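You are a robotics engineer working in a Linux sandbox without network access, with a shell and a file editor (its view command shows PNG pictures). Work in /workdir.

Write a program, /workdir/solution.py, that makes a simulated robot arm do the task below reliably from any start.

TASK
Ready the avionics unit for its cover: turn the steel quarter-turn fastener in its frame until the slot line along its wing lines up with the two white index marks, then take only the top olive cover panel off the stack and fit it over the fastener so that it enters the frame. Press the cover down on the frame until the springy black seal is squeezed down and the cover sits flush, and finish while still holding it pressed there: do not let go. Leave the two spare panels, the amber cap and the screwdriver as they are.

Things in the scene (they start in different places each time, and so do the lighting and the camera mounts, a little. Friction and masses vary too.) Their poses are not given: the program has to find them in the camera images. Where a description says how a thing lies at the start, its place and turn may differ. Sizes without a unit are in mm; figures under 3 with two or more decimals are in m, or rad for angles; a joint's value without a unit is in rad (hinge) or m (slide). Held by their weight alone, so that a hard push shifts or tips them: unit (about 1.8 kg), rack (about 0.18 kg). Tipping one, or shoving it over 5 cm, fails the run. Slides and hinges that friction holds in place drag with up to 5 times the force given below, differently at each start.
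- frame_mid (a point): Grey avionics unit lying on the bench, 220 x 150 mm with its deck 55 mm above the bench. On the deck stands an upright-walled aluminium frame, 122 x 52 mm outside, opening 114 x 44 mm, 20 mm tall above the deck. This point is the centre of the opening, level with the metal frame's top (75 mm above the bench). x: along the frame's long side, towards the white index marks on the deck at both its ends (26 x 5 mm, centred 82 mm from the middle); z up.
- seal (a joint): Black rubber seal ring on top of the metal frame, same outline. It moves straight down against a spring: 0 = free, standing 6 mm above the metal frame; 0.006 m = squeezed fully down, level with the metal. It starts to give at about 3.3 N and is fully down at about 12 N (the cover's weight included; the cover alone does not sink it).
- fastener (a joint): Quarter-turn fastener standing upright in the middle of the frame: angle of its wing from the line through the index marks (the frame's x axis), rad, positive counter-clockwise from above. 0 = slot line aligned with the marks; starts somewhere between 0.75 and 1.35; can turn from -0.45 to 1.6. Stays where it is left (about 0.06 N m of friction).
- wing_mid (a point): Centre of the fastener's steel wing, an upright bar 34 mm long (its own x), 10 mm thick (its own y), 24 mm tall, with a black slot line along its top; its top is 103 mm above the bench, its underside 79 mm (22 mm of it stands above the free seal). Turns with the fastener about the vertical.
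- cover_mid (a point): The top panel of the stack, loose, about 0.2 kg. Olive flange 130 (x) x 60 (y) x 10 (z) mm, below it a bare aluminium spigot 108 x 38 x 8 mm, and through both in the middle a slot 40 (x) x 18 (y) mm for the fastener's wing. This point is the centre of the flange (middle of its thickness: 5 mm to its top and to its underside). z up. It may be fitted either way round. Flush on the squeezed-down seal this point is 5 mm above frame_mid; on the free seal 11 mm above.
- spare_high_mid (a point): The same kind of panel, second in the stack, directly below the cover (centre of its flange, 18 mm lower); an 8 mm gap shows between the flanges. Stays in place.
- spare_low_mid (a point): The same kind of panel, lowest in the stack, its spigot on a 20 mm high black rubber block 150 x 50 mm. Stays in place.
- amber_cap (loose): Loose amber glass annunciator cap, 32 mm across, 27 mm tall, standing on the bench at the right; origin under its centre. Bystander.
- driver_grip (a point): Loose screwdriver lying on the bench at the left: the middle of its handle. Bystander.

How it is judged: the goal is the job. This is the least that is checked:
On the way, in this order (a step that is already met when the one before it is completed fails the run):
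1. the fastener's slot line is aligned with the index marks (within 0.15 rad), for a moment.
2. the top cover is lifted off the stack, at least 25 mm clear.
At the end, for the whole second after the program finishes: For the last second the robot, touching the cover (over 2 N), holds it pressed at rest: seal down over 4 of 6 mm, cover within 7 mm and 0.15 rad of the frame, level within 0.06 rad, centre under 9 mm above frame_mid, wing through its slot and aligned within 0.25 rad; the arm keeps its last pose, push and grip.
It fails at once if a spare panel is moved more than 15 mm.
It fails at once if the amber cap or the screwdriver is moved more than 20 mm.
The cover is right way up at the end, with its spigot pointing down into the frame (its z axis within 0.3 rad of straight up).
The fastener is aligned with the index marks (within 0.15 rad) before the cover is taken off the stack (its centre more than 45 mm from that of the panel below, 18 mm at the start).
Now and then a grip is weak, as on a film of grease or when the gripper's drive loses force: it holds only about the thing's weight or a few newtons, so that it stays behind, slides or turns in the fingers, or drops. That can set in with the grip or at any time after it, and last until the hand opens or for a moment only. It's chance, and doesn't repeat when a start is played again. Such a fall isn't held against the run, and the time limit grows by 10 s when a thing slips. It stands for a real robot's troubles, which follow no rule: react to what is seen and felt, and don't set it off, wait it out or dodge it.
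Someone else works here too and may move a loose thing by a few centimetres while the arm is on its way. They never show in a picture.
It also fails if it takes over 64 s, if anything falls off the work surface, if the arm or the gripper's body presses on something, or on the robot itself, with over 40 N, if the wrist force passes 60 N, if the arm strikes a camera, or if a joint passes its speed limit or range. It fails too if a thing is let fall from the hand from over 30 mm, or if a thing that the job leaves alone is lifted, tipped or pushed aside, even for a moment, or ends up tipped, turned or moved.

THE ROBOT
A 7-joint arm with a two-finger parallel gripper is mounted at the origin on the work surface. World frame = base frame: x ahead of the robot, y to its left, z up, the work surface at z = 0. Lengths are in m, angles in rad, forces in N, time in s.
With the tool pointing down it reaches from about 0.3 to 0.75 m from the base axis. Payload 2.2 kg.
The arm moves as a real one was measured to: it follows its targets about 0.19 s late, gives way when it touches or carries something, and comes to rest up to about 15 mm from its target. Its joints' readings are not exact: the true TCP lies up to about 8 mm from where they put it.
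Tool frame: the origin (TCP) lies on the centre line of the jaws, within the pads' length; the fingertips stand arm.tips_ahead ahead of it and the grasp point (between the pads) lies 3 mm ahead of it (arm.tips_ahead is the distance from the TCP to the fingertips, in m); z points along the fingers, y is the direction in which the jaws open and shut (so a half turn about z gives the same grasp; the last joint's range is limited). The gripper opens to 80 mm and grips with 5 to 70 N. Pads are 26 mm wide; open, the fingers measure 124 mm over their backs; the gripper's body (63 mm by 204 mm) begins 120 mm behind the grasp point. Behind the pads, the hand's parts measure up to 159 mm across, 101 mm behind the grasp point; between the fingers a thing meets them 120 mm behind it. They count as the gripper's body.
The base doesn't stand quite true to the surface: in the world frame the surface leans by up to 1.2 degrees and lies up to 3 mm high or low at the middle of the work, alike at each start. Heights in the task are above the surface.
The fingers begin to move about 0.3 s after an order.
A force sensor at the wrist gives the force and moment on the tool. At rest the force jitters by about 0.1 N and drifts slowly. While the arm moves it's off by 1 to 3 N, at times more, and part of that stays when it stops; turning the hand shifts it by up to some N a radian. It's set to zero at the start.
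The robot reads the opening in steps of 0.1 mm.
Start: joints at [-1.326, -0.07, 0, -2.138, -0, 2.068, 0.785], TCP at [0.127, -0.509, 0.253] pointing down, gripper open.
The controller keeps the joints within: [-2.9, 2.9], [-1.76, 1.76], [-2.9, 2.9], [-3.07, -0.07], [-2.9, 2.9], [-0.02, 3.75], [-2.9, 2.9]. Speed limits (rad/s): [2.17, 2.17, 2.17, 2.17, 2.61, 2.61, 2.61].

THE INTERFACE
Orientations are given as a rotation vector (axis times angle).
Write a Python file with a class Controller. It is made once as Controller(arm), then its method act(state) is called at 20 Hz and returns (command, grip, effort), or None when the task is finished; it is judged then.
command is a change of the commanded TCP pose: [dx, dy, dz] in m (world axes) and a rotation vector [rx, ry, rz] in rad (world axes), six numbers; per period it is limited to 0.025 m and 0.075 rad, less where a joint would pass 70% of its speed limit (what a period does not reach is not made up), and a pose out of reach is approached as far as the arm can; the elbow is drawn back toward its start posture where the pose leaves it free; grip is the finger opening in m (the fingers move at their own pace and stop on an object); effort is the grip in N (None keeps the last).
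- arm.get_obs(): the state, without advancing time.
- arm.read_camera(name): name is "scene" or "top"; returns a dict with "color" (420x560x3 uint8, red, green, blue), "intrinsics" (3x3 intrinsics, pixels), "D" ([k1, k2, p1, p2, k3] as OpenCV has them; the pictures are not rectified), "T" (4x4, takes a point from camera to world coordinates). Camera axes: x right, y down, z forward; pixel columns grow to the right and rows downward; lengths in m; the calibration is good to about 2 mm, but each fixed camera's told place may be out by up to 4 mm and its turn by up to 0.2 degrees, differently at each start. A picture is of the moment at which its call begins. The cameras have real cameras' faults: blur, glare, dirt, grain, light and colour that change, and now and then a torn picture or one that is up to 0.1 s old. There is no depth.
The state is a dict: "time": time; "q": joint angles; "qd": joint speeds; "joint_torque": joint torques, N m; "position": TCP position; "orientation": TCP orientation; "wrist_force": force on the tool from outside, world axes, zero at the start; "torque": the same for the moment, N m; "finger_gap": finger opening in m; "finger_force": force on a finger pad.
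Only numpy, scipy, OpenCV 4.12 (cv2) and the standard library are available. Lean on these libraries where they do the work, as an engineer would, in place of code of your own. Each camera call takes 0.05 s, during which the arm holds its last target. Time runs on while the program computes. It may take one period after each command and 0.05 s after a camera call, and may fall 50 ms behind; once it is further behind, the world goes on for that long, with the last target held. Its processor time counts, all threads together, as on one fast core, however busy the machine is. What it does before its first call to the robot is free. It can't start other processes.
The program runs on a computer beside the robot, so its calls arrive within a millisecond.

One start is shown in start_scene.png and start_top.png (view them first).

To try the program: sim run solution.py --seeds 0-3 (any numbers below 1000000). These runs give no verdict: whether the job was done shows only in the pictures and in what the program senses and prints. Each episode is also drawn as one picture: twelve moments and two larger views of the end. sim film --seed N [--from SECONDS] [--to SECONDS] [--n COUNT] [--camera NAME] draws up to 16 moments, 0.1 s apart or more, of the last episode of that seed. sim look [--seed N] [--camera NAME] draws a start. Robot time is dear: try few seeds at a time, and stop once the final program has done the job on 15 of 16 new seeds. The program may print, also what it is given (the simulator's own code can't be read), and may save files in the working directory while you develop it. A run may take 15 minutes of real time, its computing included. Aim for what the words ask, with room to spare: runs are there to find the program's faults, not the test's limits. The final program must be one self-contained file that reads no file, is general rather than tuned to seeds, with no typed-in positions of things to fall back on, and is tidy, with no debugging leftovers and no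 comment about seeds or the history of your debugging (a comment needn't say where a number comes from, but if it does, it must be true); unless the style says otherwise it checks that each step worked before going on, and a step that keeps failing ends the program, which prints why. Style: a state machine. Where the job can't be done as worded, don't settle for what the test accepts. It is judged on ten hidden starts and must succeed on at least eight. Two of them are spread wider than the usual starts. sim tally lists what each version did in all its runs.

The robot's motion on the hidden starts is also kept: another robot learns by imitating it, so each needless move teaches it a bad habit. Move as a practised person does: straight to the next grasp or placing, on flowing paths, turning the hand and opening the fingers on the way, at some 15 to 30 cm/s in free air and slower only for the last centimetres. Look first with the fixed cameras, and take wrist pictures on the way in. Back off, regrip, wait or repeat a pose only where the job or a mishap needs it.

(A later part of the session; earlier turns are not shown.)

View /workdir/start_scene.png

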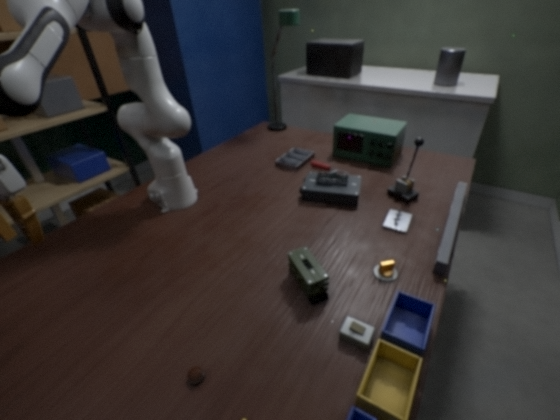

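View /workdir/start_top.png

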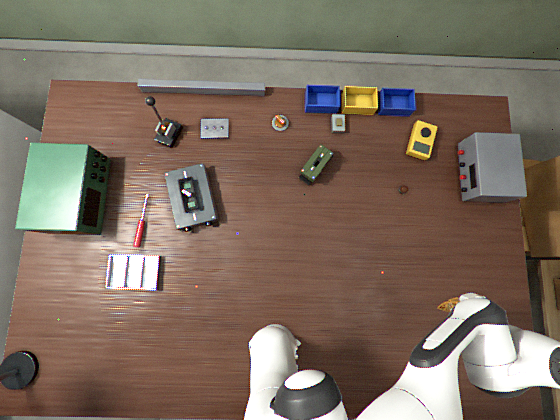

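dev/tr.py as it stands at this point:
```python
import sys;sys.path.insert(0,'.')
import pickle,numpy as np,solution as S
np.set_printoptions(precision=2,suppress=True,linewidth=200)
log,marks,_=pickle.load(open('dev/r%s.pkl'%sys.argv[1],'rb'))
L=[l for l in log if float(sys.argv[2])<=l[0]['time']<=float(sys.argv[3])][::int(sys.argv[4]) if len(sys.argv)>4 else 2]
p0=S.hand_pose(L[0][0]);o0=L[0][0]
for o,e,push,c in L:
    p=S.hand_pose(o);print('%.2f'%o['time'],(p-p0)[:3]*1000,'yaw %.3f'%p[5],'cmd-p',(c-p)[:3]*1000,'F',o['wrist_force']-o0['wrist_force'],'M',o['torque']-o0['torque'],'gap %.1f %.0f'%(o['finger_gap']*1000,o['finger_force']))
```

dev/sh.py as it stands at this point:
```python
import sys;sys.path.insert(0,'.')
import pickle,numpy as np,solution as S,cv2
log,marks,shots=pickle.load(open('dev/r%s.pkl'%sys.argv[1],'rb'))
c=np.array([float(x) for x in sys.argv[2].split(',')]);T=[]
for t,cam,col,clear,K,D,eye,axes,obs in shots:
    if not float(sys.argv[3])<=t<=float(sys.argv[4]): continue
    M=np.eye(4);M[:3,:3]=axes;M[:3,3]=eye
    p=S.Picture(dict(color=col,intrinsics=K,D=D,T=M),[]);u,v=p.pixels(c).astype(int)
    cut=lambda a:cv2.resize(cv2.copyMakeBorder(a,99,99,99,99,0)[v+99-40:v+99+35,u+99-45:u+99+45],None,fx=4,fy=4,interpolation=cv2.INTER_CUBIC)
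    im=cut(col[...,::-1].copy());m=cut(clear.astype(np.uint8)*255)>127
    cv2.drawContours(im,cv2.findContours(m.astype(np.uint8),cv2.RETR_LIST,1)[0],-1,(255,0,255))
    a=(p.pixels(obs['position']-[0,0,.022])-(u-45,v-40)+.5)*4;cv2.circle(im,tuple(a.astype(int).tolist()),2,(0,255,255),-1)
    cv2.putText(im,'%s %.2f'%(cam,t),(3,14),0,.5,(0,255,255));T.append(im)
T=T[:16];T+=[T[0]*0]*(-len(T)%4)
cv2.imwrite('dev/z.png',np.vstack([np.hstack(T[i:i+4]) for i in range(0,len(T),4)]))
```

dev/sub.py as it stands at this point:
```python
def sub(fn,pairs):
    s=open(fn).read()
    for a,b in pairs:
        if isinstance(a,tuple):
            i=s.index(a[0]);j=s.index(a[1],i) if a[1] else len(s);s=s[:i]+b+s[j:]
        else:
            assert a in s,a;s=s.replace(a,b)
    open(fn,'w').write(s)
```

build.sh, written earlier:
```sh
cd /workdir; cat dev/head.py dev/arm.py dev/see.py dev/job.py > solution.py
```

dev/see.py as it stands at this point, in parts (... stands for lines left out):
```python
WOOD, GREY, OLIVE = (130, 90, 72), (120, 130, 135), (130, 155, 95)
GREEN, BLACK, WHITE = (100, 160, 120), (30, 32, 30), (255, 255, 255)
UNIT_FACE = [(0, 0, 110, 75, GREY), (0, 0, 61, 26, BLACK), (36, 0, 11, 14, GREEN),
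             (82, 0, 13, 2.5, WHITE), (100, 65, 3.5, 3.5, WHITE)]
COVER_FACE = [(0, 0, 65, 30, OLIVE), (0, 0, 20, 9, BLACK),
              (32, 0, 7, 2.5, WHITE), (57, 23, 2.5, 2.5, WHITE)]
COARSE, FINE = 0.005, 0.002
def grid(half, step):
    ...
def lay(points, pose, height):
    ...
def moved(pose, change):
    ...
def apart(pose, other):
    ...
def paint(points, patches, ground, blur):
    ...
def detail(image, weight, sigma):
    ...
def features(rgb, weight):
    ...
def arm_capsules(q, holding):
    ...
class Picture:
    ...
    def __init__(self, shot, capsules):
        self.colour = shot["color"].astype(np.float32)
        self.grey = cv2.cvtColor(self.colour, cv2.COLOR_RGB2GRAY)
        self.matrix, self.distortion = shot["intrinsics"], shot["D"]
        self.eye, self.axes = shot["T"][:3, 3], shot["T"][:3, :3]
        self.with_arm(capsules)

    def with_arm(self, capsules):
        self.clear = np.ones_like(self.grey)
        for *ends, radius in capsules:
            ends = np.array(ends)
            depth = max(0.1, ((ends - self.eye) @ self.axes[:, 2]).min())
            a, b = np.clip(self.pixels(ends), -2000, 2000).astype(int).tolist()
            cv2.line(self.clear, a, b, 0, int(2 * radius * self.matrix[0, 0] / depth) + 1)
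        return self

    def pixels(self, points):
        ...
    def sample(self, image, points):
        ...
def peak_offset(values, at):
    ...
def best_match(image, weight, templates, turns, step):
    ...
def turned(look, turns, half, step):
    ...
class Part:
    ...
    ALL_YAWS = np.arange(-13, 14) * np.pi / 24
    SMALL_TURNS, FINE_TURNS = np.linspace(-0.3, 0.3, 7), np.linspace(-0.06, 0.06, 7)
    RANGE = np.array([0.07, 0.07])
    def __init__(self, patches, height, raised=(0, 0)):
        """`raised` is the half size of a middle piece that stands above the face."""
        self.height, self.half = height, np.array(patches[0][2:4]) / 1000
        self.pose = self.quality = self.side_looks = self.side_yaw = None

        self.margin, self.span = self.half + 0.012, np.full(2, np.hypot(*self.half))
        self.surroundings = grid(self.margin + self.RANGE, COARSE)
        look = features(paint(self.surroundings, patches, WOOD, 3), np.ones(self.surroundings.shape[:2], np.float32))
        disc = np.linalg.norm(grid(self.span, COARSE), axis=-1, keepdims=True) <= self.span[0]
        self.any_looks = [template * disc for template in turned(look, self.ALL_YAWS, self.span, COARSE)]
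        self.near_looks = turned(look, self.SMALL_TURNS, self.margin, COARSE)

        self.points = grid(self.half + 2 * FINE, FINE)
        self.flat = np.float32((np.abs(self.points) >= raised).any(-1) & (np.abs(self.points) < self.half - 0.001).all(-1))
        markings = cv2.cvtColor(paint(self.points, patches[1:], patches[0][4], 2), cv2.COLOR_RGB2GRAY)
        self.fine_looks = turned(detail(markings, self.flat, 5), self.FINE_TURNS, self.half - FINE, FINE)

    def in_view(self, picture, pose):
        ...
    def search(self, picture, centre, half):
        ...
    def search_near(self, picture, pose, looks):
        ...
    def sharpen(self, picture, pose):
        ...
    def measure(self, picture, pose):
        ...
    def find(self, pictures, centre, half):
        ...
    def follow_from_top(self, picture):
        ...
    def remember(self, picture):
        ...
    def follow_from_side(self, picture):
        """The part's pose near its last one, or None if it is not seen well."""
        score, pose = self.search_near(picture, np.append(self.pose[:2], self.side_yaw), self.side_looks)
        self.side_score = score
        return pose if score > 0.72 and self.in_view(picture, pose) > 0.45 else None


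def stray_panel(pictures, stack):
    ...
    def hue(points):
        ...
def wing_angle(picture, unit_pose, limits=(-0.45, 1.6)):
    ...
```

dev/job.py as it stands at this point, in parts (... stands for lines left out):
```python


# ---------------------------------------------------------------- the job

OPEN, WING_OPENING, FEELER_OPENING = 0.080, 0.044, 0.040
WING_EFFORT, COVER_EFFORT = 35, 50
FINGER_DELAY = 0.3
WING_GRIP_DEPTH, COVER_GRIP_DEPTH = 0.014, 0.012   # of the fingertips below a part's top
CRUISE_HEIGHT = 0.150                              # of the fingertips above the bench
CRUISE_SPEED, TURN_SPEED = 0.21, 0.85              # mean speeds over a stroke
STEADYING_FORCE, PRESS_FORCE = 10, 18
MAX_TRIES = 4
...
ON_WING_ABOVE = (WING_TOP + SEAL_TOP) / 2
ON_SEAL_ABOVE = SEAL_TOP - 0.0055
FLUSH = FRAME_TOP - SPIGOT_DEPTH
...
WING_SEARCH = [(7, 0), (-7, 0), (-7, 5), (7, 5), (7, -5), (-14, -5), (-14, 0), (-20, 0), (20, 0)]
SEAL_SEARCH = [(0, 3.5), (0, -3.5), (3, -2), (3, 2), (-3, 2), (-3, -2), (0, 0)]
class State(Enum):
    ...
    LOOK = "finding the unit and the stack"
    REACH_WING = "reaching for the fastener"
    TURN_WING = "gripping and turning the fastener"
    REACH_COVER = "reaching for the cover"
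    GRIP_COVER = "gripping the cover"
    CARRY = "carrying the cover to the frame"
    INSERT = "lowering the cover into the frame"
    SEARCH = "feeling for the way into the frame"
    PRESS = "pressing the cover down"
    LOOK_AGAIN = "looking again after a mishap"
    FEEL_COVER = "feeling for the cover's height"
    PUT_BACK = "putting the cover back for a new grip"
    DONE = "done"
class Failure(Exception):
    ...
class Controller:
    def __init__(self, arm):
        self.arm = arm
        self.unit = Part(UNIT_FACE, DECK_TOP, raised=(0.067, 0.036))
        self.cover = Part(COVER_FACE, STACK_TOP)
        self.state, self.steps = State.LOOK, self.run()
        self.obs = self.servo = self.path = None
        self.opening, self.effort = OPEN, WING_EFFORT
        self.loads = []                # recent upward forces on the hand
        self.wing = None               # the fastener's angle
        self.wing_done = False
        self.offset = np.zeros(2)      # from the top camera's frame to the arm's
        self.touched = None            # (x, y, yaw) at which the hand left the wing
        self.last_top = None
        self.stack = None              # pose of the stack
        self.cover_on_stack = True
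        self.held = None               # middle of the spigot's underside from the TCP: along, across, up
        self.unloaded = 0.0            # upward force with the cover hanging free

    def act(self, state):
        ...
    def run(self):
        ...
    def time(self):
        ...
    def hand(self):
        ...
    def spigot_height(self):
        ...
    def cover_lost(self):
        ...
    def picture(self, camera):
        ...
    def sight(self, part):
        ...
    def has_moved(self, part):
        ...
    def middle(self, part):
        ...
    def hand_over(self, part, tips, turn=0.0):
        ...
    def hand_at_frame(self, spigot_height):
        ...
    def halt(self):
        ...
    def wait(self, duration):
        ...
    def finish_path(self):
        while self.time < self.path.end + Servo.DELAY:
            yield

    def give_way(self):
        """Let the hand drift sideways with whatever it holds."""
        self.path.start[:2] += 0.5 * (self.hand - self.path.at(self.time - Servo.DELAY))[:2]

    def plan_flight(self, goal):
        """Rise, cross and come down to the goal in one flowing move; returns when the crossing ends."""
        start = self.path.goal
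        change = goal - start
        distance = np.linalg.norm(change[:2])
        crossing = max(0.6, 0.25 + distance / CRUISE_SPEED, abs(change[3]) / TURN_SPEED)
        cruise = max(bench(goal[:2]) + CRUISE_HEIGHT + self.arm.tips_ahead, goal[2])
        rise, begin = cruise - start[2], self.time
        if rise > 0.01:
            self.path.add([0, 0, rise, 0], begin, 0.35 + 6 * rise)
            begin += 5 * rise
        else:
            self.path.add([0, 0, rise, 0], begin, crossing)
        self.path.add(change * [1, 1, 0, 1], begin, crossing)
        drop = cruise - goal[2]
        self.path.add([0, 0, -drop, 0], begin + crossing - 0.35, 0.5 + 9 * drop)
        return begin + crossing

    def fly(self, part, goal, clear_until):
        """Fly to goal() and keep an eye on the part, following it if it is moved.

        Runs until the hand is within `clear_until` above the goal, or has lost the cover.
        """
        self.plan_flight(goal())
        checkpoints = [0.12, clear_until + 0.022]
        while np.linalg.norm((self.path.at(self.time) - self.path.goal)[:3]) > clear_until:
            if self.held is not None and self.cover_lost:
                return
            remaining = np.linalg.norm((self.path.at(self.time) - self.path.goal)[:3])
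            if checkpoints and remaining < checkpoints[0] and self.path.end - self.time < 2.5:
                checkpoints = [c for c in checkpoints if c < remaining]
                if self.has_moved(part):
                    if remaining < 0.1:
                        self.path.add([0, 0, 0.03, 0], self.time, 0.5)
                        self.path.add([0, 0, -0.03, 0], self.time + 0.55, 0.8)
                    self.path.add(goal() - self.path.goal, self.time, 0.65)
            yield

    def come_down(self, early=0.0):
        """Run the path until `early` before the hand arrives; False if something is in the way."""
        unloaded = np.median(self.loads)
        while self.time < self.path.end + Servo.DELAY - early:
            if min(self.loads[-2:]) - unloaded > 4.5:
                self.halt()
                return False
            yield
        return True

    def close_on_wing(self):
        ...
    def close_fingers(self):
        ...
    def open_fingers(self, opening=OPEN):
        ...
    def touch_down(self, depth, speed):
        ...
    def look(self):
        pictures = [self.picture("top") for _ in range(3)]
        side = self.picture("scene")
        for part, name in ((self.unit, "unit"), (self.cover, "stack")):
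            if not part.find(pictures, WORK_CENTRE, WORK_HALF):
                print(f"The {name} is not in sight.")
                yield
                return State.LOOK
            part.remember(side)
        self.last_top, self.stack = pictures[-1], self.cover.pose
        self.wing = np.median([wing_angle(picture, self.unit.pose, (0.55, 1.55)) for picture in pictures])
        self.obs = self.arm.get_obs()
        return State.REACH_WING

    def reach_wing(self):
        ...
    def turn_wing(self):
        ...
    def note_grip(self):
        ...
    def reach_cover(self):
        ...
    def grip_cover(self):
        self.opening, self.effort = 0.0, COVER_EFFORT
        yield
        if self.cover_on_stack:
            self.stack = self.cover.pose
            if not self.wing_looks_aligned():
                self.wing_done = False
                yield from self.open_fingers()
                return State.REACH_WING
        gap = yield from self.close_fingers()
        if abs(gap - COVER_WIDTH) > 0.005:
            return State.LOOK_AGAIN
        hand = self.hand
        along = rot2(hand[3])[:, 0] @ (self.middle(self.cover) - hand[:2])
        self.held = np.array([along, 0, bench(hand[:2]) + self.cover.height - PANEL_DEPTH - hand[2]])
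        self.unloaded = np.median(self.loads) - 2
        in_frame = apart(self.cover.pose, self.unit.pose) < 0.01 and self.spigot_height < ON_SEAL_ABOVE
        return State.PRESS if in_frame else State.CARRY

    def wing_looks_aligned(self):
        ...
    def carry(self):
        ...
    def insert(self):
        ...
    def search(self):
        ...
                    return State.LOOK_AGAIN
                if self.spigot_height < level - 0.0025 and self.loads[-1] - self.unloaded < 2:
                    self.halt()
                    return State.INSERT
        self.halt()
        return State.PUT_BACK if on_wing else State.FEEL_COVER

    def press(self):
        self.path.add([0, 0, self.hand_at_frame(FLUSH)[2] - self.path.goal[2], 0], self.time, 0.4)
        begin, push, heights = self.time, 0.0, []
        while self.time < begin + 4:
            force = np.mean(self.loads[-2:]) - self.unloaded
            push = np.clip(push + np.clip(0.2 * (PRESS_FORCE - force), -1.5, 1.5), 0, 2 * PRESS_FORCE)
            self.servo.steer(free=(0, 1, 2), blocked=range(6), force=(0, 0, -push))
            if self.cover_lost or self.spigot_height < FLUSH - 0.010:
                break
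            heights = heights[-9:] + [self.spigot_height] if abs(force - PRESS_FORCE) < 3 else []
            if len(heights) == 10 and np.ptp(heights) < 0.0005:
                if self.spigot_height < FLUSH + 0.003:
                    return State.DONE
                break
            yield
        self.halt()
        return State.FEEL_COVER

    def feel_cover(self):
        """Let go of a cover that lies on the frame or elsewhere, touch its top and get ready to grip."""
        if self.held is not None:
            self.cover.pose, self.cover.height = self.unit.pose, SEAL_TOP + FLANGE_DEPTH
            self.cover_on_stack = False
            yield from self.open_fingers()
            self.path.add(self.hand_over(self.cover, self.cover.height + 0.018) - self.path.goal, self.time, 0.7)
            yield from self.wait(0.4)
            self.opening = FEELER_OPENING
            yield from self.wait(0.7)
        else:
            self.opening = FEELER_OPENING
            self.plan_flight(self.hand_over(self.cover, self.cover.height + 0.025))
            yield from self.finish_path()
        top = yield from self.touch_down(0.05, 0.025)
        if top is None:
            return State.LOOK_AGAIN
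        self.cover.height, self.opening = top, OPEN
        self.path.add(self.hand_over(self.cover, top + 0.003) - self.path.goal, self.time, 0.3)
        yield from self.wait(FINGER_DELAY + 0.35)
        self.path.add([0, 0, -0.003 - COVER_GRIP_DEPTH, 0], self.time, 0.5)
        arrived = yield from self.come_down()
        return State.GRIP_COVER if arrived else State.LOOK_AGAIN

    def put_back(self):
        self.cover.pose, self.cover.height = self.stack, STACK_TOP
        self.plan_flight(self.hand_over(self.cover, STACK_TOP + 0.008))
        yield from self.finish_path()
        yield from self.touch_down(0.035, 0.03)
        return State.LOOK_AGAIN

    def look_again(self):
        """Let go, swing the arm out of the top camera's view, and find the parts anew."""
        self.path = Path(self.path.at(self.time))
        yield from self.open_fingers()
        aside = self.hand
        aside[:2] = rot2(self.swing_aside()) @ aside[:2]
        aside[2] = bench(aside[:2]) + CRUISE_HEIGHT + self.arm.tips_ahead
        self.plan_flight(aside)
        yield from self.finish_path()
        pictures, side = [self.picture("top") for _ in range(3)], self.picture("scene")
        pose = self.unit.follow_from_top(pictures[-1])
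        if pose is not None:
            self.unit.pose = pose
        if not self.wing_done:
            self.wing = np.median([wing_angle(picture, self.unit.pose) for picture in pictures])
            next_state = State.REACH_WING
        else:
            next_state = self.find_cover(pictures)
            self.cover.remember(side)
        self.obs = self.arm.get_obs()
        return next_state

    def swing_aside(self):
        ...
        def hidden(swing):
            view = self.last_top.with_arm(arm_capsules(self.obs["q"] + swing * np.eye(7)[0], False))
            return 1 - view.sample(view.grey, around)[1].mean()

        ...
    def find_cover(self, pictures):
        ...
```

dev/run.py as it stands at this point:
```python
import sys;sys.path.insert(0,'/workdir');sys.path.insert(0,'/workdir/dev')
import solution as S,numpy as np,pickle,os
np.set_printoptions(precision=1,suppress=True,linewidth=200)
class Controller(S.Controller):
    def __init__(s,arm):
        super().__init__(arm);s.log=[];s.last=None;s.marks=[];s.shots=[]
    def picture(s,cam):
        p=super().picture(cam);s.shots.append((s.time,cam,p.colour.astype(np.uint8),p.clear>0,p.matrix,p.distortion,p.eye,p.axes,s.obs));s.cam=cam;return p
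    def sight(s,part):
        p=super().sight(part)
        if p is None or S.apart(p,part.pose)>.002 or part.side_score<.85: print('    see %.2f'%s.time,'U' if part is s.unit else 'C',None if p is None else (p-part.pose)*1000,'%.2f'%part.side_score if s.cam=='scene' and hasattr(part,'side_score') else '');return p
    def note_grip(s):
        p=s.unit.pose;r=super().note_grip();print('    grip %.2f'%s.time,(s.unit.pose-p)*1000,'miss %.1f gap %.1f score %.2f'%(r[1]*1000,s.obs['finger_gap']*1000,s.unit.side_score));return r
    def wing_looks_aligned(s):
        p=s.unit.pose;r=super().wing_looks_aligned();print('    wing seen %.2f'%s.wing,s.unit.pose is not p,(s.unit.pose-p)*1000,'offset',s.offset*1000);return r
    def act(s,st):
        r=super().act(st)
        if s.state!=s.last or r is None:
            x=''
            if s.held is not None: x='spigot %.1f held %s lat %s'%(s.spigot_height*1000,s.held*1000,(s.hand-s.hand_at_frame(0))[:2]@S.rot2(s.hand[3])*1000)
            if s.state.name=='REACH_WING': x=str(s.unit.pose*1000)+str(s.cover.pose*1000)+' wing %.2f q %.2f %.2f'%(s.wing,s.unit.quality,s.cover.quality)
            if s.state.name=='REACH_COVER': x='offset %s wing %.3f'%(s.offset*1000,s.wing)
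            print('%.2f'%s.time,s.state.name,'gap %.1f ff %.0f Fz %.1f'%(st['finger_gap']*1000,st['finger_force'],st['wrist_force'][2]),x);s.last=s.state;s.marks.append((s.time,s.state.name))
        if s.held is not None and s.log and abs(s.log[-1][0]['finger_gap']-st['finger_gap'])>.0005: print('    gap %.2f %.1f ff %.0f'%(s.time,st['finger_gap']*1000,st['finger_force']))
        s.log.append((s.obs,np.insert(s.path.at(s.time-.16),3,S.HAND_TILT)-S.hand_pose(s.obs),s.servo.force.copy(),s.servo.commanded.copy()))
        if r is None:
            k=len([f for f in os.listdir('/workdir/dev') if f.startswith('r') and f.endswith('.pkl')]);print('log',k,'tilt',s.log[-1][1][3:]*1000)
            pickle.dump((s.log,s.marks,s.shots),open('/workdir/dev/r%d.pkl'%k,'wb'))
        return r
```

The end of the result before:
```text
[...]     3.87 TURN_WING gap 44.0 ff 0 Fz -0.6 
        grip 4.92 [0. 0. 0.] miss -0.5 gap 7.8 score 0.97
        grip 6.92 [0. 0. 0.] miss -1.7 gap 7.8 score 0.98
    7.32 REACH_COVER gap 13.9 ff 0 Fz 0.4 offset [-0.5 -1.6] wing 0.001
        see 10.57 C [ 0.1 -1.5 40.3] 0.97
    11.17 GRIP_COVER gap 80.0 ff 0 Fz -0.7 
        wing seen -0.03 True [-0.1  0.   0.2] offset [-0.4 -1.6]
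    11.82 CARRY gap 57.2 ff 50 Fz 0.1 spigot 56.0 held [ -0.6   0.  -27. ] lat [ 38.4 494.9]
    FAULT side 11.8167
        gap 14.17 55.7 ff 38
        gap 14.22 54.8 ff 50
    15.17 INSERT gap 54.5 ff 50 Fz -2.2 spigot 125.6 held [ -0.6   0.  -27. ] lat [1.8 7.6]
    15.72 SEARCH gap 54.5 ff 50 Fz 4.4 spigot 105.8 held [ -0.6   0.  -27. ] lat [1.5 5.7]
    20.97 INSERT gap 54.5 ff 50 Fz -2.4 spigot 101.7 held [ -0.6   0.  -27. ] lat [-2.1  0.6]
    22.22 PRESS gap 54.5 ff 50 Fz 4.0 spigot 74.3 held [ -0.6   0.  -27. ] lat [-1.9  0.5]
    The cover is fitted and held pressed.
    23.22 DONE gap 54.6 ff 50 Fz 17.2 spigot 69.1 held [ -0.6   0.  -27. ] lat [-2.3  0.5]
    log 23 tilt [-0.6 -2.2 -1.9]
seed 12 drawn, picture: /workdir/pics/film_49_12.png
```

```bash
cd /workdir; python3 dev/tr.py 20 16.6 17.7 1; python3 dev/tr.py 23 14.0 14.4 1; python3 dev/sh.py 20 .555,.125,.09 11.5 30; sim tally | tail -7
```

View /workdir/dev/z.png

View /workdir/pics/film_45_17.png

```text
16.63 [0. 0. 0.] yaw 0.032 cmd-p [-5.6   2.59  5.03] F [0. 0. 0.] M [0. 0. 0.] gap 80.0 0
16.68 [-0.   -0.01  0.  ] yaw 0.032 cmd-p [-5.73  2.61  5.15] F [ 0.05  0.16 -0.2 ] M [-0.01  0.02  0.  ] gap 77.9 0
16.73 [-0.01 -0.02 -0.01] yaw 0.032 cmd-p [-5.84  2.62  5.25] F [-0.22 -0.   -0.19] M [-0.02  0.02 -0.01] gap 73.8 0
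16.78 [-0.01 -0.01 -0.  ] yaw 0.032 cmd-p [-5.93  2.6   5.32] F [0.1  0.09 0.02] M [-0.01 -0.   -0.01] gap 69.1 0
16.83 [-0.   -0.01  0.  ] yaw 0.032 cmd-p [-6.02  2.6   5.36] F [ 0.21  0.07 -0.33] M [-0.02  0.02  0.  ] gap 64.3 0
16.88 [-0.01 -0.   -0.  ] yaw 0.032 cmd-p [-6.09  2.59  5.42] F [ 0.31  0.19 -0.19] M [ 0.06 -0.01 -0.03] gap 59.3 3
16.93 [-0.01 -0.03 -0.01] yaw 0.032 cmd-p [-6.16  2.65  5.46] F [-0.05 -0.09 -0.08] M [-0.03  0.06 -0.01] gap 57.2 50
16.98 [-0.01 -0.    0.01] yaw 0.032 cmd-p [-6.24  2.61  5.48] F [-0.06 -0.24  0.21] M [-0.01  0.05  0.  ] gap 57.2 50
17.03 [-0.01 -0.01 -0.01] yaw 0.032 cmd-p [-6.68  2.47 10.58] F [-0.12 -0.11  0.18] M [-0.02  0.04  0.01] gap 57.2 50
17.08 [-0.   -0.02  0.  ] yaw 0.032 cmd-p [-5.36  2.61 17.98] F [ 0.06 -0.18 -0.16] M [-0.02  0.04  0.01] gap 57.2 50
17.13 [-0.   -0.02  0.03] yaw 0.032 cmd-p [-4.47  2.54 23.64] F [ 0.02 -0.01 -0.67] M [ 0.01 -0.02 -0.02] gap 56.6 22
17.18 [ 0.1  -0.    0.26] yaw 0.032 cmd-p [-4.14  2.35 29.95] F [-0.05 -0.03 -1.61] M [-0.02  0.05 -0.  ] gap 57.7 14
17.23 [0.4  0.09 1.14] yaw 0.032 cmd-p [-4.42  1.96 36.65] F [ 0.29 -0.14 -1.76] M [-0.   -0.01  0.  ] gap 57.8 13
17.28 [0.51 0.14 3.11] yaw 0.032 cmd-p [-4.57  1.6  42.92] F [ 0.53 -0.9  -2.12] M [-0.05 -0.02  0.  ] gap 57.8 13
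17.33 [0.32 0.1  6.38] yaw 0.032 cmd-p [-4.36  1.37 48.21] F [-0.14 -0.08 -2.47] M [-0.04  0.   -0.  ] gap 57.2 13
17.38 [ 0.09  0.07 11.17] yaw 0.032 cmd-p [-4.11  1.13 51.86] F [-0.31 -3.67 -0.46] M [-1.25 -0.01  0.04] gap 54.0 3
17.43 [ 0.1  -0.01 17.67] yaw 0.031 cmd-p [-4.03  1.38 51.84] F [-0.31 -0.87 -0.89] M [-0.14  0.    0.03] gap 43.9 0
17.48 [ 0.47  0.14 25.75] yaw 0.031 cmd-p [-4.72  1.19 40.08] F [-0.35 -0.8  -2.1 ] M [-0.05 -0.    0.01] gap 34.0 0
17.53 [ 0.93  0.25 34.83] yaw 0.031 cmd-p [-6.49  0.82 26.57] F [-0.59  0.84 -1.44] M [-0.02  0.    0.01] gap 24.0 0
17.58 [ 1.24  0.38 44.19] yaw 0.031 cmd-p [-9.31  0.14 12.01] F [-0.03 -0.15  0.35] M [-0.03  0.03  0.01] gap 13.9 0
17.63 [ 1.66  0.48 52.38] yaw 0.031 cmd-p [-7.95  0.43 -3.87] F [ 0.69 -0.43  1.14] M [-0.01 -0.02 -0.  ] gap 5.3 0
17.68 [ 1.84  0.56 57.93] yaw 0.031 cmd-p [ -7.     0.58 -14.49] F [-0.05 -0.54  1.1 ] M [-0.08  0.08 -0.  ] gap 1.8 0
14.02 [0. 0. 0.] yaw -0.138 cmd-p [ 15.69 -62.79   6.08] F [0. 0. 0.] M [0. 0. 0.] gap 57.2 50
14.07 [  0.88 -13.49   0.09] yaw -0.153 cmd-p [ 17.77 -61.68   5.79] F [ 0.47 -0.89  0.19] M [ 0.02  0.03 -0.01] gap 57.2 50
14.17 [  4.19 -39.19   0.93] yaw -0.182 cmd-p [ 18.44 -58.08   4.3 ] F [-1.39  0.26  0.44] M [0.01 0.05 0.  ] gap 57.6 16
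14.22 [  6.65 -51.38   1.44] yaw -0.196 cmd-p [ 17.67 -54.45   3.24] F [ 1.02 -1.03  0.3 ] M [-0.14 -0.08  0.  ] gap 54.8 50
14.27 [  9.   -62.28   1.64] yaw -0.207 cmd-p [ 16.83 -52.62   2.69] F [-1.51 -1.2   0.68] M [ 0.05  0.03 -0.  ] gap 54.5 50
14.32 [ 11.43 -72.74   1.65] yaw -0.219 cmd-p [ 15.59 -51.2    2.48] F [-2.85 -0.22  1.04] M [ 0.15 -0.03  0.01] gap 54.5 50
14.37 [ 13.95 -83.86   1.47] yaw -0.231 cmd-p [ 13.97 -48.22   2.59] F [-1.7  -1.21  0.34] M [ 0.1  -0.02 -0.  ] gap 54.5 50
version 10, dev/exp6.py: 3 runs, on seeds 0-1,7; peak wrist force 11 N, highest fall 0 mm, largest shift of a thing to be left alone 0 mm
version 11, dev/f_drop.py: 1 runs, on seeds 17; peak wrist force 21 N, highest fall 102 mm, largest shift of a thing to be left alone 0 mm
version 12, dev/f_stay.py: 1 runs, on seeds 7; peak wrist force 14 N, highest fall 3 mm, largest shift of a thing to be left alone 1 mm
version 13, dev/f_press.py: 1 runs, on seeds 5; peak wrist force 20 N, highest fall 0 mm, largest shift of a thing to be left alone 0 mm
version 14, dev/f_wing.py: 1 runs, on seeds 1; peak wrist force 19 N, highest fall 0 mm, largest shift of a thing to be left alone 0 mm
version 15, dev/f_side.py: 1 runs, on seeds 12; peak wrist force 17 N, highest fall 0 mm, largest shift of a thing to be left alone 0 mm
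The program as it stands hasn't run.
```

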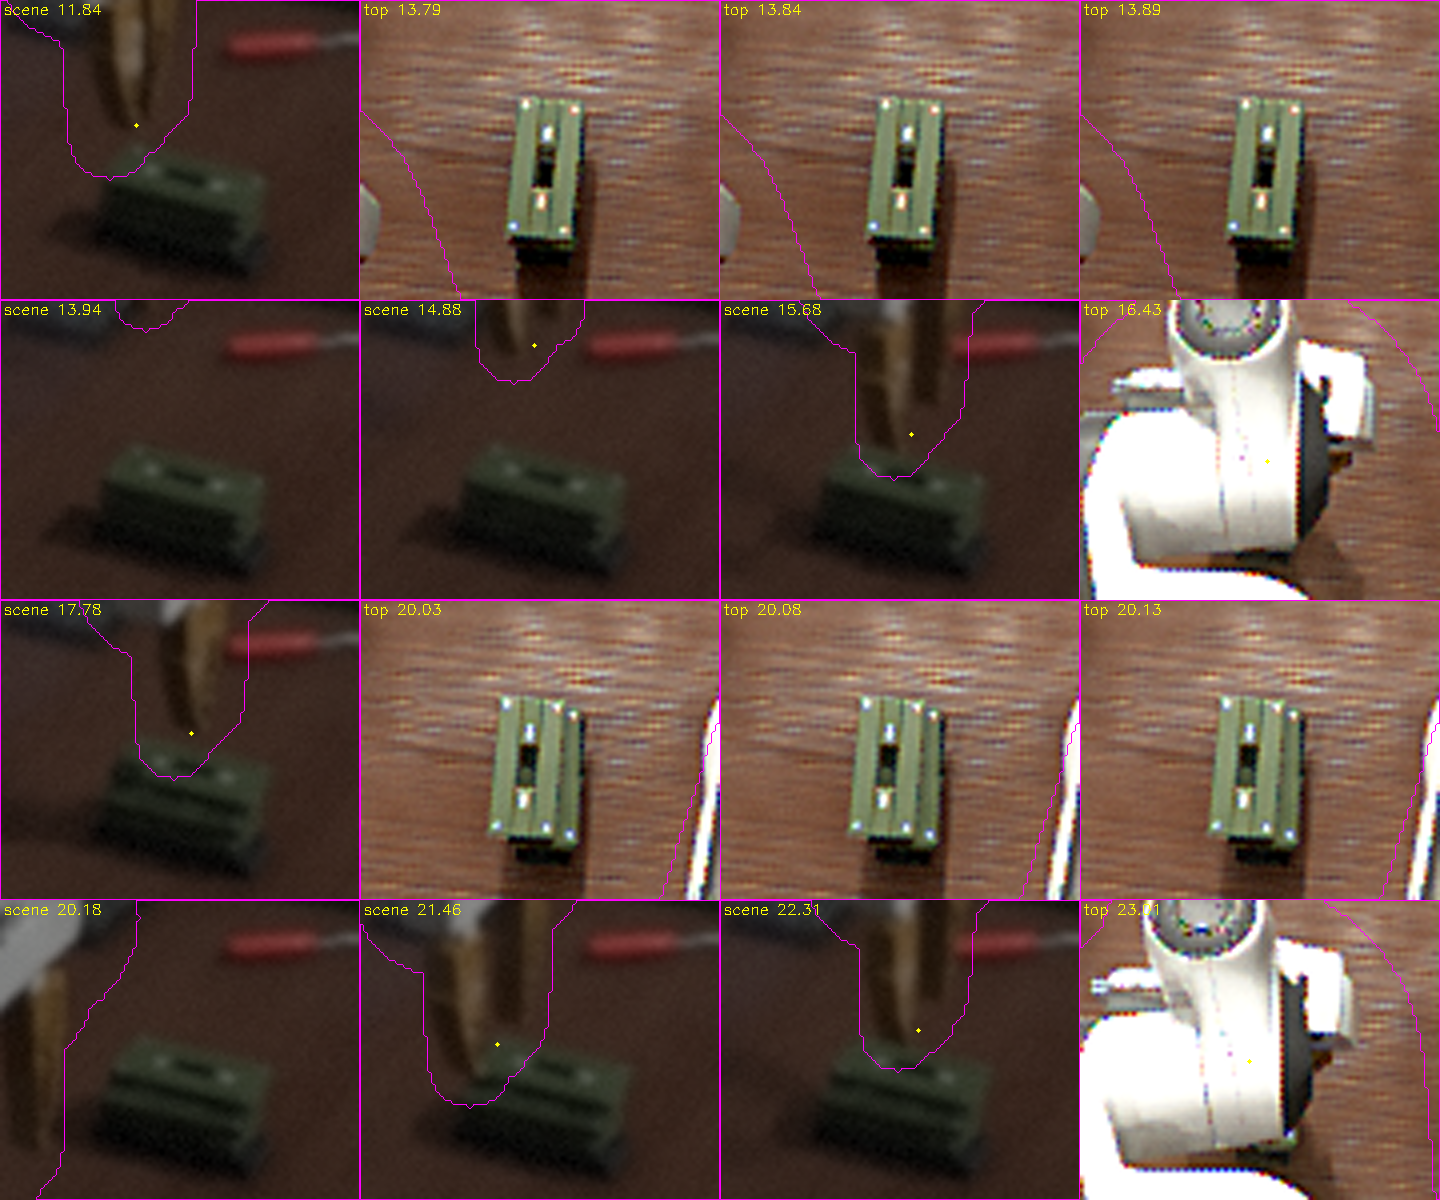

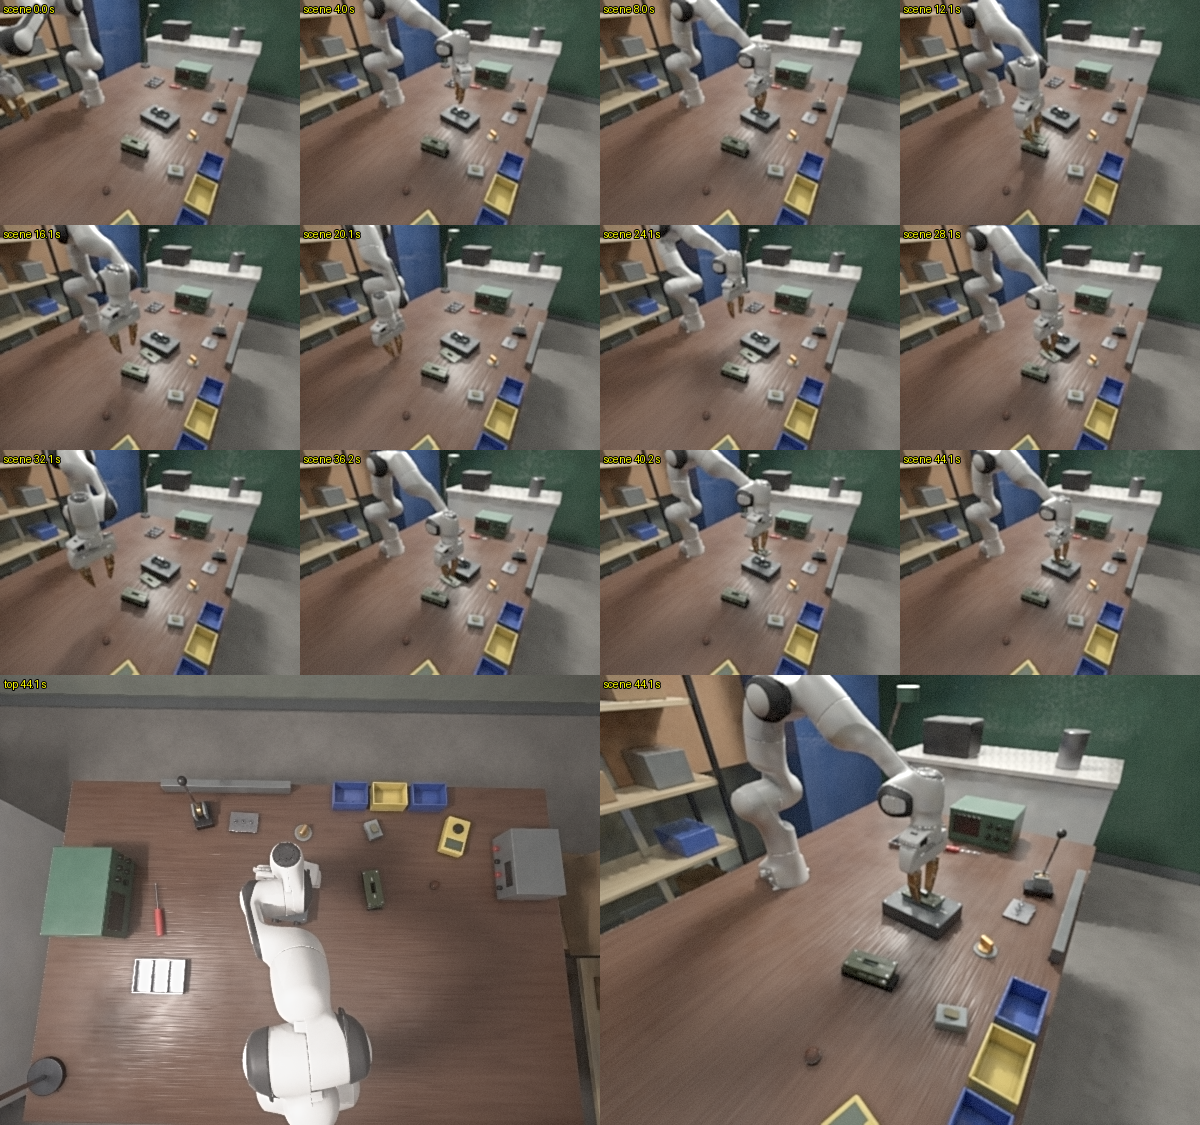

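```bash
cd /workdir; python3 - <<'E'
import sys;sys.path.insert(0,'dev')
from sub import sub
sub('dev/see.py',[('        self.side_score = score\n',''),
('''        self.with_arm(capsules)

    def with_arm(self, capsules):
''','''        self.hide(capsules)

    def hide(self, capsules):
'''),('        return self\n\n','\n'),
("        self.flat = np.float32((np.abs(self.points) >= raised).any(-1) & (np.abs(self.points) < self.half - 0.001).all(-1))","        outward = np.abs(self.points)\n        self.flat = np.float32((outward >= raised).any(-1) & (outward < self.half - 0.001).all(-1))"),
("        look = features(paint(self.surroundings, patches, WOOD, 3), np.ones(self.surroundings.shape[:2], np.float32))","        drawing = paint(self.surroundings, patches, WOOD, 3)\n        look = features(drawing, np.ones_like(drawing[..., 0]))"),
])
sub('dev/job.py',[('OPEN, WING_OPENING, FEELER_OPENING = 0.080, 0.044, 0.040','OPEN, NARROW_OPENING, WING_OPENING, FEELER_OPENING = 0.080, 0.070, 0.044, 0.040'),
('''        if abs(gap - COVER_WIDTH) > 0.005:''','''        if self.cover_lost or gap > COVER_WIDTH + 0.003:'''),
(('    def press(self)','    def put_back'),'''    def press(self):
        self.path.add([0, 0, self.hand_at_frame(FLUSH)[2] - self.path.goal[2], 0], self.time, 0.4)
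        # The height of a cover that was picked up by feel is known less exactly.
        lowest, highest = (-0.0035, 0.002) if self.cover_on_stack else (-0.007, 0.003)
        begin, push, heights = self.time, 0.0, []
        while self.time < begin + 4:
            force, height = np.mean(self.loads[-2:]) - self.unloaded, self.spigot_height - FLUSH
            push = np.clip(push + np.clip(0.2 * (PRESS_FORCE - force), -1.5, 1.5), 0, 2 * PRESS_FORCE)
            self.servo.steer(free=(0, 1, 2), blocked=range(6), force=(0, 0, -push))
            if self.cover_lost or height < lowest:
                break
            heights = heights[-9:] + [height] if abs(force - PRESS_FORCE) < 3 else []
            if len(heights) == 10 and np.ptp(heights) < 0.0005:
                if height < highest:
                    return State.DONE
                break
            yield
        self.halt()
        return State.FEEL_COVER

    def feel_cover(self):
        """Touch the top of a cover that lies on the frame or has fallen, and get ready to grip it."""
        if self.held is not None:
            self.cover.pose, self.cover.height = self.unit.pose, SEAL_TOP + FLANGE_DEPTH
            self.cover_on_stack = False
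            yield from self.open_fingers(NARROW_OPENING)
            self.path.add(self.hand_over(self.cover, self.cover.height + 0.018) - self.path.goal, self.time, 0.7)
            yield from self.wait(0.5)
            self.opening = FEELER_OPENING
            yield from self.wait(0.5)
        else:
            self.opening = FEELER_OPENING
            self.plan_flight(self.hand_over(self.cover, self.cover.height + 0.02))
            if not (yield from self.come_down()):
                return State.LOOK_AGAIN
        top = yield from self.touch_down(0.045, 0.025)
        if top is None:
            return State.LOOK_AGAIN
        self.cover.height, self.opening = top, NARROW_OPENING
        self.path.add(self.hand_over(self.cover, top + 0.003) - self.path.goal, self.time, 0.3)
        yield from self.wait(FINGER_DELAY + 0.3)
        self.path.add([0, 0, -0.003 - COVER_GRIP_DEPTH, 0], self.time, 0.5)
        arrived = yield from self.come_down()
        return State.GRIP_COVER if arrived else State.LOOK_AGAIN

'''),
('''        self.path = Path(self.path.at(self.time))
        yield from self.open_fingers()
''','''        self.path = Path(self.path.at(self.time))
        yield from self.open_fingers(self.opening or NARROW_OPENING)
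'''),
('''            view = self.last_top.with_arm(arm_capsules(self.obs["q"] + swing * np.eye(7)[0], False))
            return 1 - view.sample(view.grey, around)[1].mean()''','''            self.top_view.hide(arm_capsules(self.obs["q"] + swing * np.eye(7)[0], False))
            return 1 - self.top_view.sample(self.top_view.grey, around)[1].mean()'''),
('self.last_top = None','self.top_view = None           # a top picture, to work out what the arm would hide'),('self.last_top, self.stack','self.top_view, self.stack'),
('''        unloaded = np.median(self.loads)
        while self.time < self.path.end + Servo.DELAY - early:
            if min(self.loads[-2:]) - unloaded > 4.5:''','''        unloaded = np.median(self.loads)
        while self.time < self.path.end + Servo.DELAY - early:
            if min(self.loads[-2:]) - unloaded > 4.5 or self.loads[-1] - unloaded > 9:'''),
('''    def plan_flight(self, goal):
        """Rise, cross and come down to the goal in one flowing move; returns when the crossing ends."""''','''    def plan_flight(self, goal):
        """Rise, cross and come down to the goal in one flowing move."""'''),('        return begin + crossing\n',''),
(('        while np.linalg.norm((self.path.at','            if checkpoints and'),'''        while not (self.held is not None and self.cover_lost):
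            remaining = np.linalg.norm((self.path.at(self.time) - self.path.goal)[:3])
            if remaining < clear_until and self.path.end - self.time < 1:
                return
'''),
('                    if remaining < 0.1:\n','                    if remaining < 0.1:   # stay above the part until the hand has caught up\n'),
])
sub('dev/run.py',[(" or part.side_score<.85",""),(",'%.2f'%part.side_score if s.cam=='scene' and hasattr(part,'side_score') else ''",""),(" score %.2f",""),(",s.unit.side_score","")])
E
sh dev/build.sh; for p in dropunit:12 far:7 drop:15 press:8; do sim run dev/f_${p%:*}.py --seeds ${p#*:} | grep -v -e printed -e ' run$' -e 'grip ' -e WING; done
```

```text
seed 12: ran (29.08 s, 0.28 s of it while the program computed)
  peaks (forces smoothed over 0.04 s; joint_speed as a share of its limit): {'wrist_N': 16.71, 'joint_speed': 0.43}
    7.38 REACH_COVER gap 13.9 ff 0 Fz 0.7 offset [-0.5 -1.6] wing 0.001
        see 10.63 C [ 0.1 -1.4 40.5]
    11.23 GRIP_COVER gap 80.0 ff 0 Fz 0.1 
        wing seen -0.03 True [-0.1  0.   0.5] offset [-0.4 -1.6]
    11.88 CARRY gap 57.2 ff 50 Fz 0.4 spigot 56.0 held [ -0.6   0.  -27. ] lat [ 38.4 494.9]
        gap 11.98 55.8 ff 50
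        gap 12.03 57.0 ff 21
        gap 12.28 54.4 ff 19
        see 12.68 C [ 0.5 -0.1 36.1]
        see 12.73 C [ 0.4 -0.1 36.3]
    12.73 REACH_COVER gap 0.7 ff 0 Fz 2.0 offset [-0.4 -1.6] wing -0.030
    14.48 GRIP_COVER gap 80.0 ff 0 Fz 0.1 
        wing seen -0.03 True [ 0.  -0.  -0.5] offset [-0.4 -1.6]
    15.18 CARRY gap 54.6 ff 50 Fz 1.0 spigot 56.0 held [  0.1   0.  -27.6] lat [ 40.2 495. ]
    FAULT dropunit 17.7833
        gap 18.23 60.2 ff 0
        gap 18.28 61.3 ff 0
    18.48 INSERT gap 62.0 ff 0 Fz 0.4 spigot 131.5 held [  0.1   0.  -27.6] lat [2.1 2.7]
        gap 18.63 59.9 ff 0
        gap 18.68 55.8 ff 0
        gap 18.73 51.1 ff 0
    18.78 LOOK_AGAIN gap 46.3 ff 0 Fz -0.1 
    21.73 FEEL_COVER gap 70.0 ff 0 Fz 0.2 
    26.28 GRIP_COVER gap 70.0 ff 0 Fz 0.4 
    26.88 PRESS gap 54.6 ff 50 Fz -0.2 spigot 74.4 held [  0.1   0.  -26.9] lat [-3.3  1.9]
    The cover is fitted and held pressed.
    27.78 DONE gap 54.7 ff 50 Fz 15.7 spigot 67.7 held [  0.1   0.  -26.9] lat [-3.7  1.8]
    log 24 tilt [-0.5 -2.5  1.1]
seed 12 drawn, picture: /workdir/pics/film_50_12.png
seed 7: ran (46.85 s, 0.35 s of it while the program computed)
  peaks (forces smoothed over 0.04 s; joint_speed as a share of its limit): {'wrist_N': 19.21, 'joint_speed': 0.4}
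    6.34 REACH_COVER gap 13.9 ff 0 Fz 0.4 offset [0.6 1.1] wing 0.002
    9.69 GRIP_COVER gap 80.0 ff 0 Fz -0.1 
        wing seen -0.00 True [-0.1 -0.1  0.6] offset [0.7 1.2]
    10.34 CARRY gap 57.2 ff 50 Fz -0.4 spigot 56.0 held [ -0.5   0.  -27.1] lat [113.2 370.8]
    FAULT far 10.3417
    13.14 INSERT gap 57.2 ff 50 Fz -1.4 spigot 127.1 held [ -0.5   0.  -27.1] lat [ 5.9 15.5]
    13.74 SEARCH gap 57.2 ff 50 Fz 3.5 spigot 102.7 held [ -0.5   0.  -27.1] lat [ 5.1 13.5]
    23.44 PUT_BACK gap 57.2 ff 50 Fz 2.3 spigot 102.7 held [ -0.5   0.  -27.1] lat [25.4 12.9]
    27.49 LOOK_AGAIN gap 57.2 ff 50 Fz 2.2 
    30.55 REACH_COVER gap 70.0 ff 0 Fz 0.4 offset [0.7 1.2] wing -0.000
    33.15 GRIP_COVER gap 80.0 ff 0 Fz 0.1 
        wing seen -0.00 True [ 0.  -0.  -0.1] offset [0.7 1.2]
    33.80 CARRY gap 57.2 ff 50 Fz 0.7 spigot 56.0 held [ -0.6   0.  -27.6] lat [115.4 370.7]
        gap 33.90 57.8 ff 12
        gap 33.95 59.0 ff 5
        gap 34.20 54.7 ff 0
    34.60 LOOK_AGAIN gap 0.7 ff 0 Fz 2.2 
    37.05 REACH_COVER gap 80.0 ff 0 Fz 0.2 offset [0.7 1.2] wing -0.000
    39.65 GRIP_COVER gap 80.0 ff 0 Fz 0.5 
        wing seen -0.00 True [0.  0.  0.1] offset [0.7 1.2]
    40.35 CARRY gap 54.6 ff 50 Fz 0.8 spigot 56.0 held [ -0.7   0.  -27.6] lat [119.9 370.8]
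    43.15 INSERT gap 54.6 ff 50 Fz -1.5 spigot 126.8 held [ -0.7   0.  -27.6] lat [1.7 2.4]
    44.40 PRESS gap 54.6 ff 50 Fz -1.1 spigot 73.1 held [ -0.7   0.  -27.6] lat [0.3 0. ]
    The cover is fitted and held pressed.
    45.55 DONE gap 54.6 ff 50 Fz 19.1 spigot 65.7 held [ -0.7   0.  -27.6] lat [-0.2  0.1]
    log 25 tilt [-2.5 -1.4 -0.3]
seed 7 drawn, picture: /workdir/pics/film_51_7.png
seed 15: ran (41.33 s, 0.72 s of it while the program computed)
  peaks (forces smoothed over 0.04 s; joint_speed as a share of its limit): {'wrist_N': 11.56, 'joint_speed': 0.42}
    9.36 REACH_COVER gap 13.9 ff 0 Fz -0.1 offset [ 0.3 -2.2] wing 0.001
    13.71 GRIP_COVER gap 80.0 ff 0 Fz -0.9 
        wing seen -0.00 True [-0.   0.   0.4] offset [ 0.3 -2.2]
    14.36 CARRY gap 57.2 ff 50 Fz -0.1 spigot 56.0 held [ -0.7   0.  -27. ] lat [ -24.6 -581.1]
    FAULT drop 16.5583
        see 16.96 U None
        gap 17.01 61.2 ff 0
        gap 17.41 59.9 ff 0
        gap 17.46 55.8 ff 0
        gap 17.51 51.1 ff 0
        see 17.91 C [ 16.1 -15.7  -3.8]
    17.91 LOOK_AGAIN gap 16.3 ff 0 Fz -0.4 
    20.23 REACH_COVER gap 80.0 ff 0 Fz 0.3 offset [ 0.3 -2.2] wing -0.000
    22.88 GRIP_COVER gap 80.0 ff 0 Fz -0.0 
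        wing seen 0.03 True [ 0.1 -0.   0.4] offset [ 0.3 -2.3]
    24.13 LOOK_AGAIN gap 0.5 ff 0 Fz 0.4 
    27.00 REACH_COVER gap 70.0 ff 0 Fz 0.4 offset [ 0.3 -2.3] wing 0.030
    29.35 GRIP_COVER gap 80.0 ff 0 Fz -0.1 
        wing seen 0.03 True [ 0.  -0.   0.1] offset [ 0.3 -2.3]
    30.60 LOOK_AGAIN gap 0.5 ff 0 Fz 1.0 
    33.48 REACH_COVER gap 70.0 ff 0 Fz 0.6 offset [ 0.3 -2.3] wing 0.030
    35.83 GRIP_COVER gap 80.0 ff 0 Fz -0.2 
        wing seen -0.00 True [ 0.  -0.  -0.1] offset [ 0.3 -2.3]
    37.08 LOOK_AGAIN gap 0.5 ff 0 Fz 0.9 
    Stopped while reaching for the cover: this step keeps failing
    39.97 REACH_COVER gap 70.0 ff 0 Fz 0.4 offset [ 0.3 -2.3] wing -0.000
    log 26 tilt [ 1.5  0.1 -0.6]
seed 15 drawn, picture: /workdir/pics/film_52_15.png
seed 8: ran (27.21 s, 0.51 s of it while the program computed)
  peaks (forces smoothed over 0.04 s; joint_speed as a share of its limit): {'wrist_N': 16.46, 'joint_speed': 0.39}; upsets: ['unit was moved 16 mm at 3.9 s']
        see 4.66 U [ 8.6 12.6 -3.5]
        see 4.71 U [ 8.6 12.5 -2.9]
    9.01 REACH_COVER gap 13.9 ff 0 Fz 0.1 offset [0.3 2.4] wing 0.001
        see 11.41 C [-2.  -1.1 35.7]
    12.06 GRIP_COVER gap 80.0 ff 0 Fz -1.0 
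        wing seen -0.00 True [0.9 0.4 0.3] offset [-0.6  2. ]
    12.71 CARRY gap 57.2 ff 50 Fz 0.3 spigot 56.0 held [ -1.3   0.  -27.4] lat [  99.3 -296.8]
        see 14.21 U None
    15.11 INSERT gap 57.2 ff 50 Fz -2.7 spigot 125.8 held [ -1.3   0.  -27.4] lat [ 1.  -3.4]
    FAULT press 15.1083
        gap 15.21 59.2 ff 5
    16.26 SEARCH gap 58.8 ff 5 Fz 2.5 spigot 77.4 held [ -1.3   0.  -27.4] lat [0.2 0.2]
    20.56 FEEL_COVER gap 58.8 ff 5 Fz 2.8 
    24.36 GRIP_COVER gap 70.0 ff 0 Fz -0.5 
    24.96 PRESS gap 54.6 ff 50 Fz 0.1 spigot 74.8 held [ -0.   0. -27.] lat [ 0. -0.]
    The cover is fitted and held pressed.
    25.91 DONE gap 54.6 ff 50 Fz 16.3 spigot 68.0 held [ -0.   0. -27.] lat [-0.4  0.1]
    log 27 tilt [ 0.4 -1.6  0.4]
seed 8 drawn, picture: /workdir/pics/film_53_8.png
```

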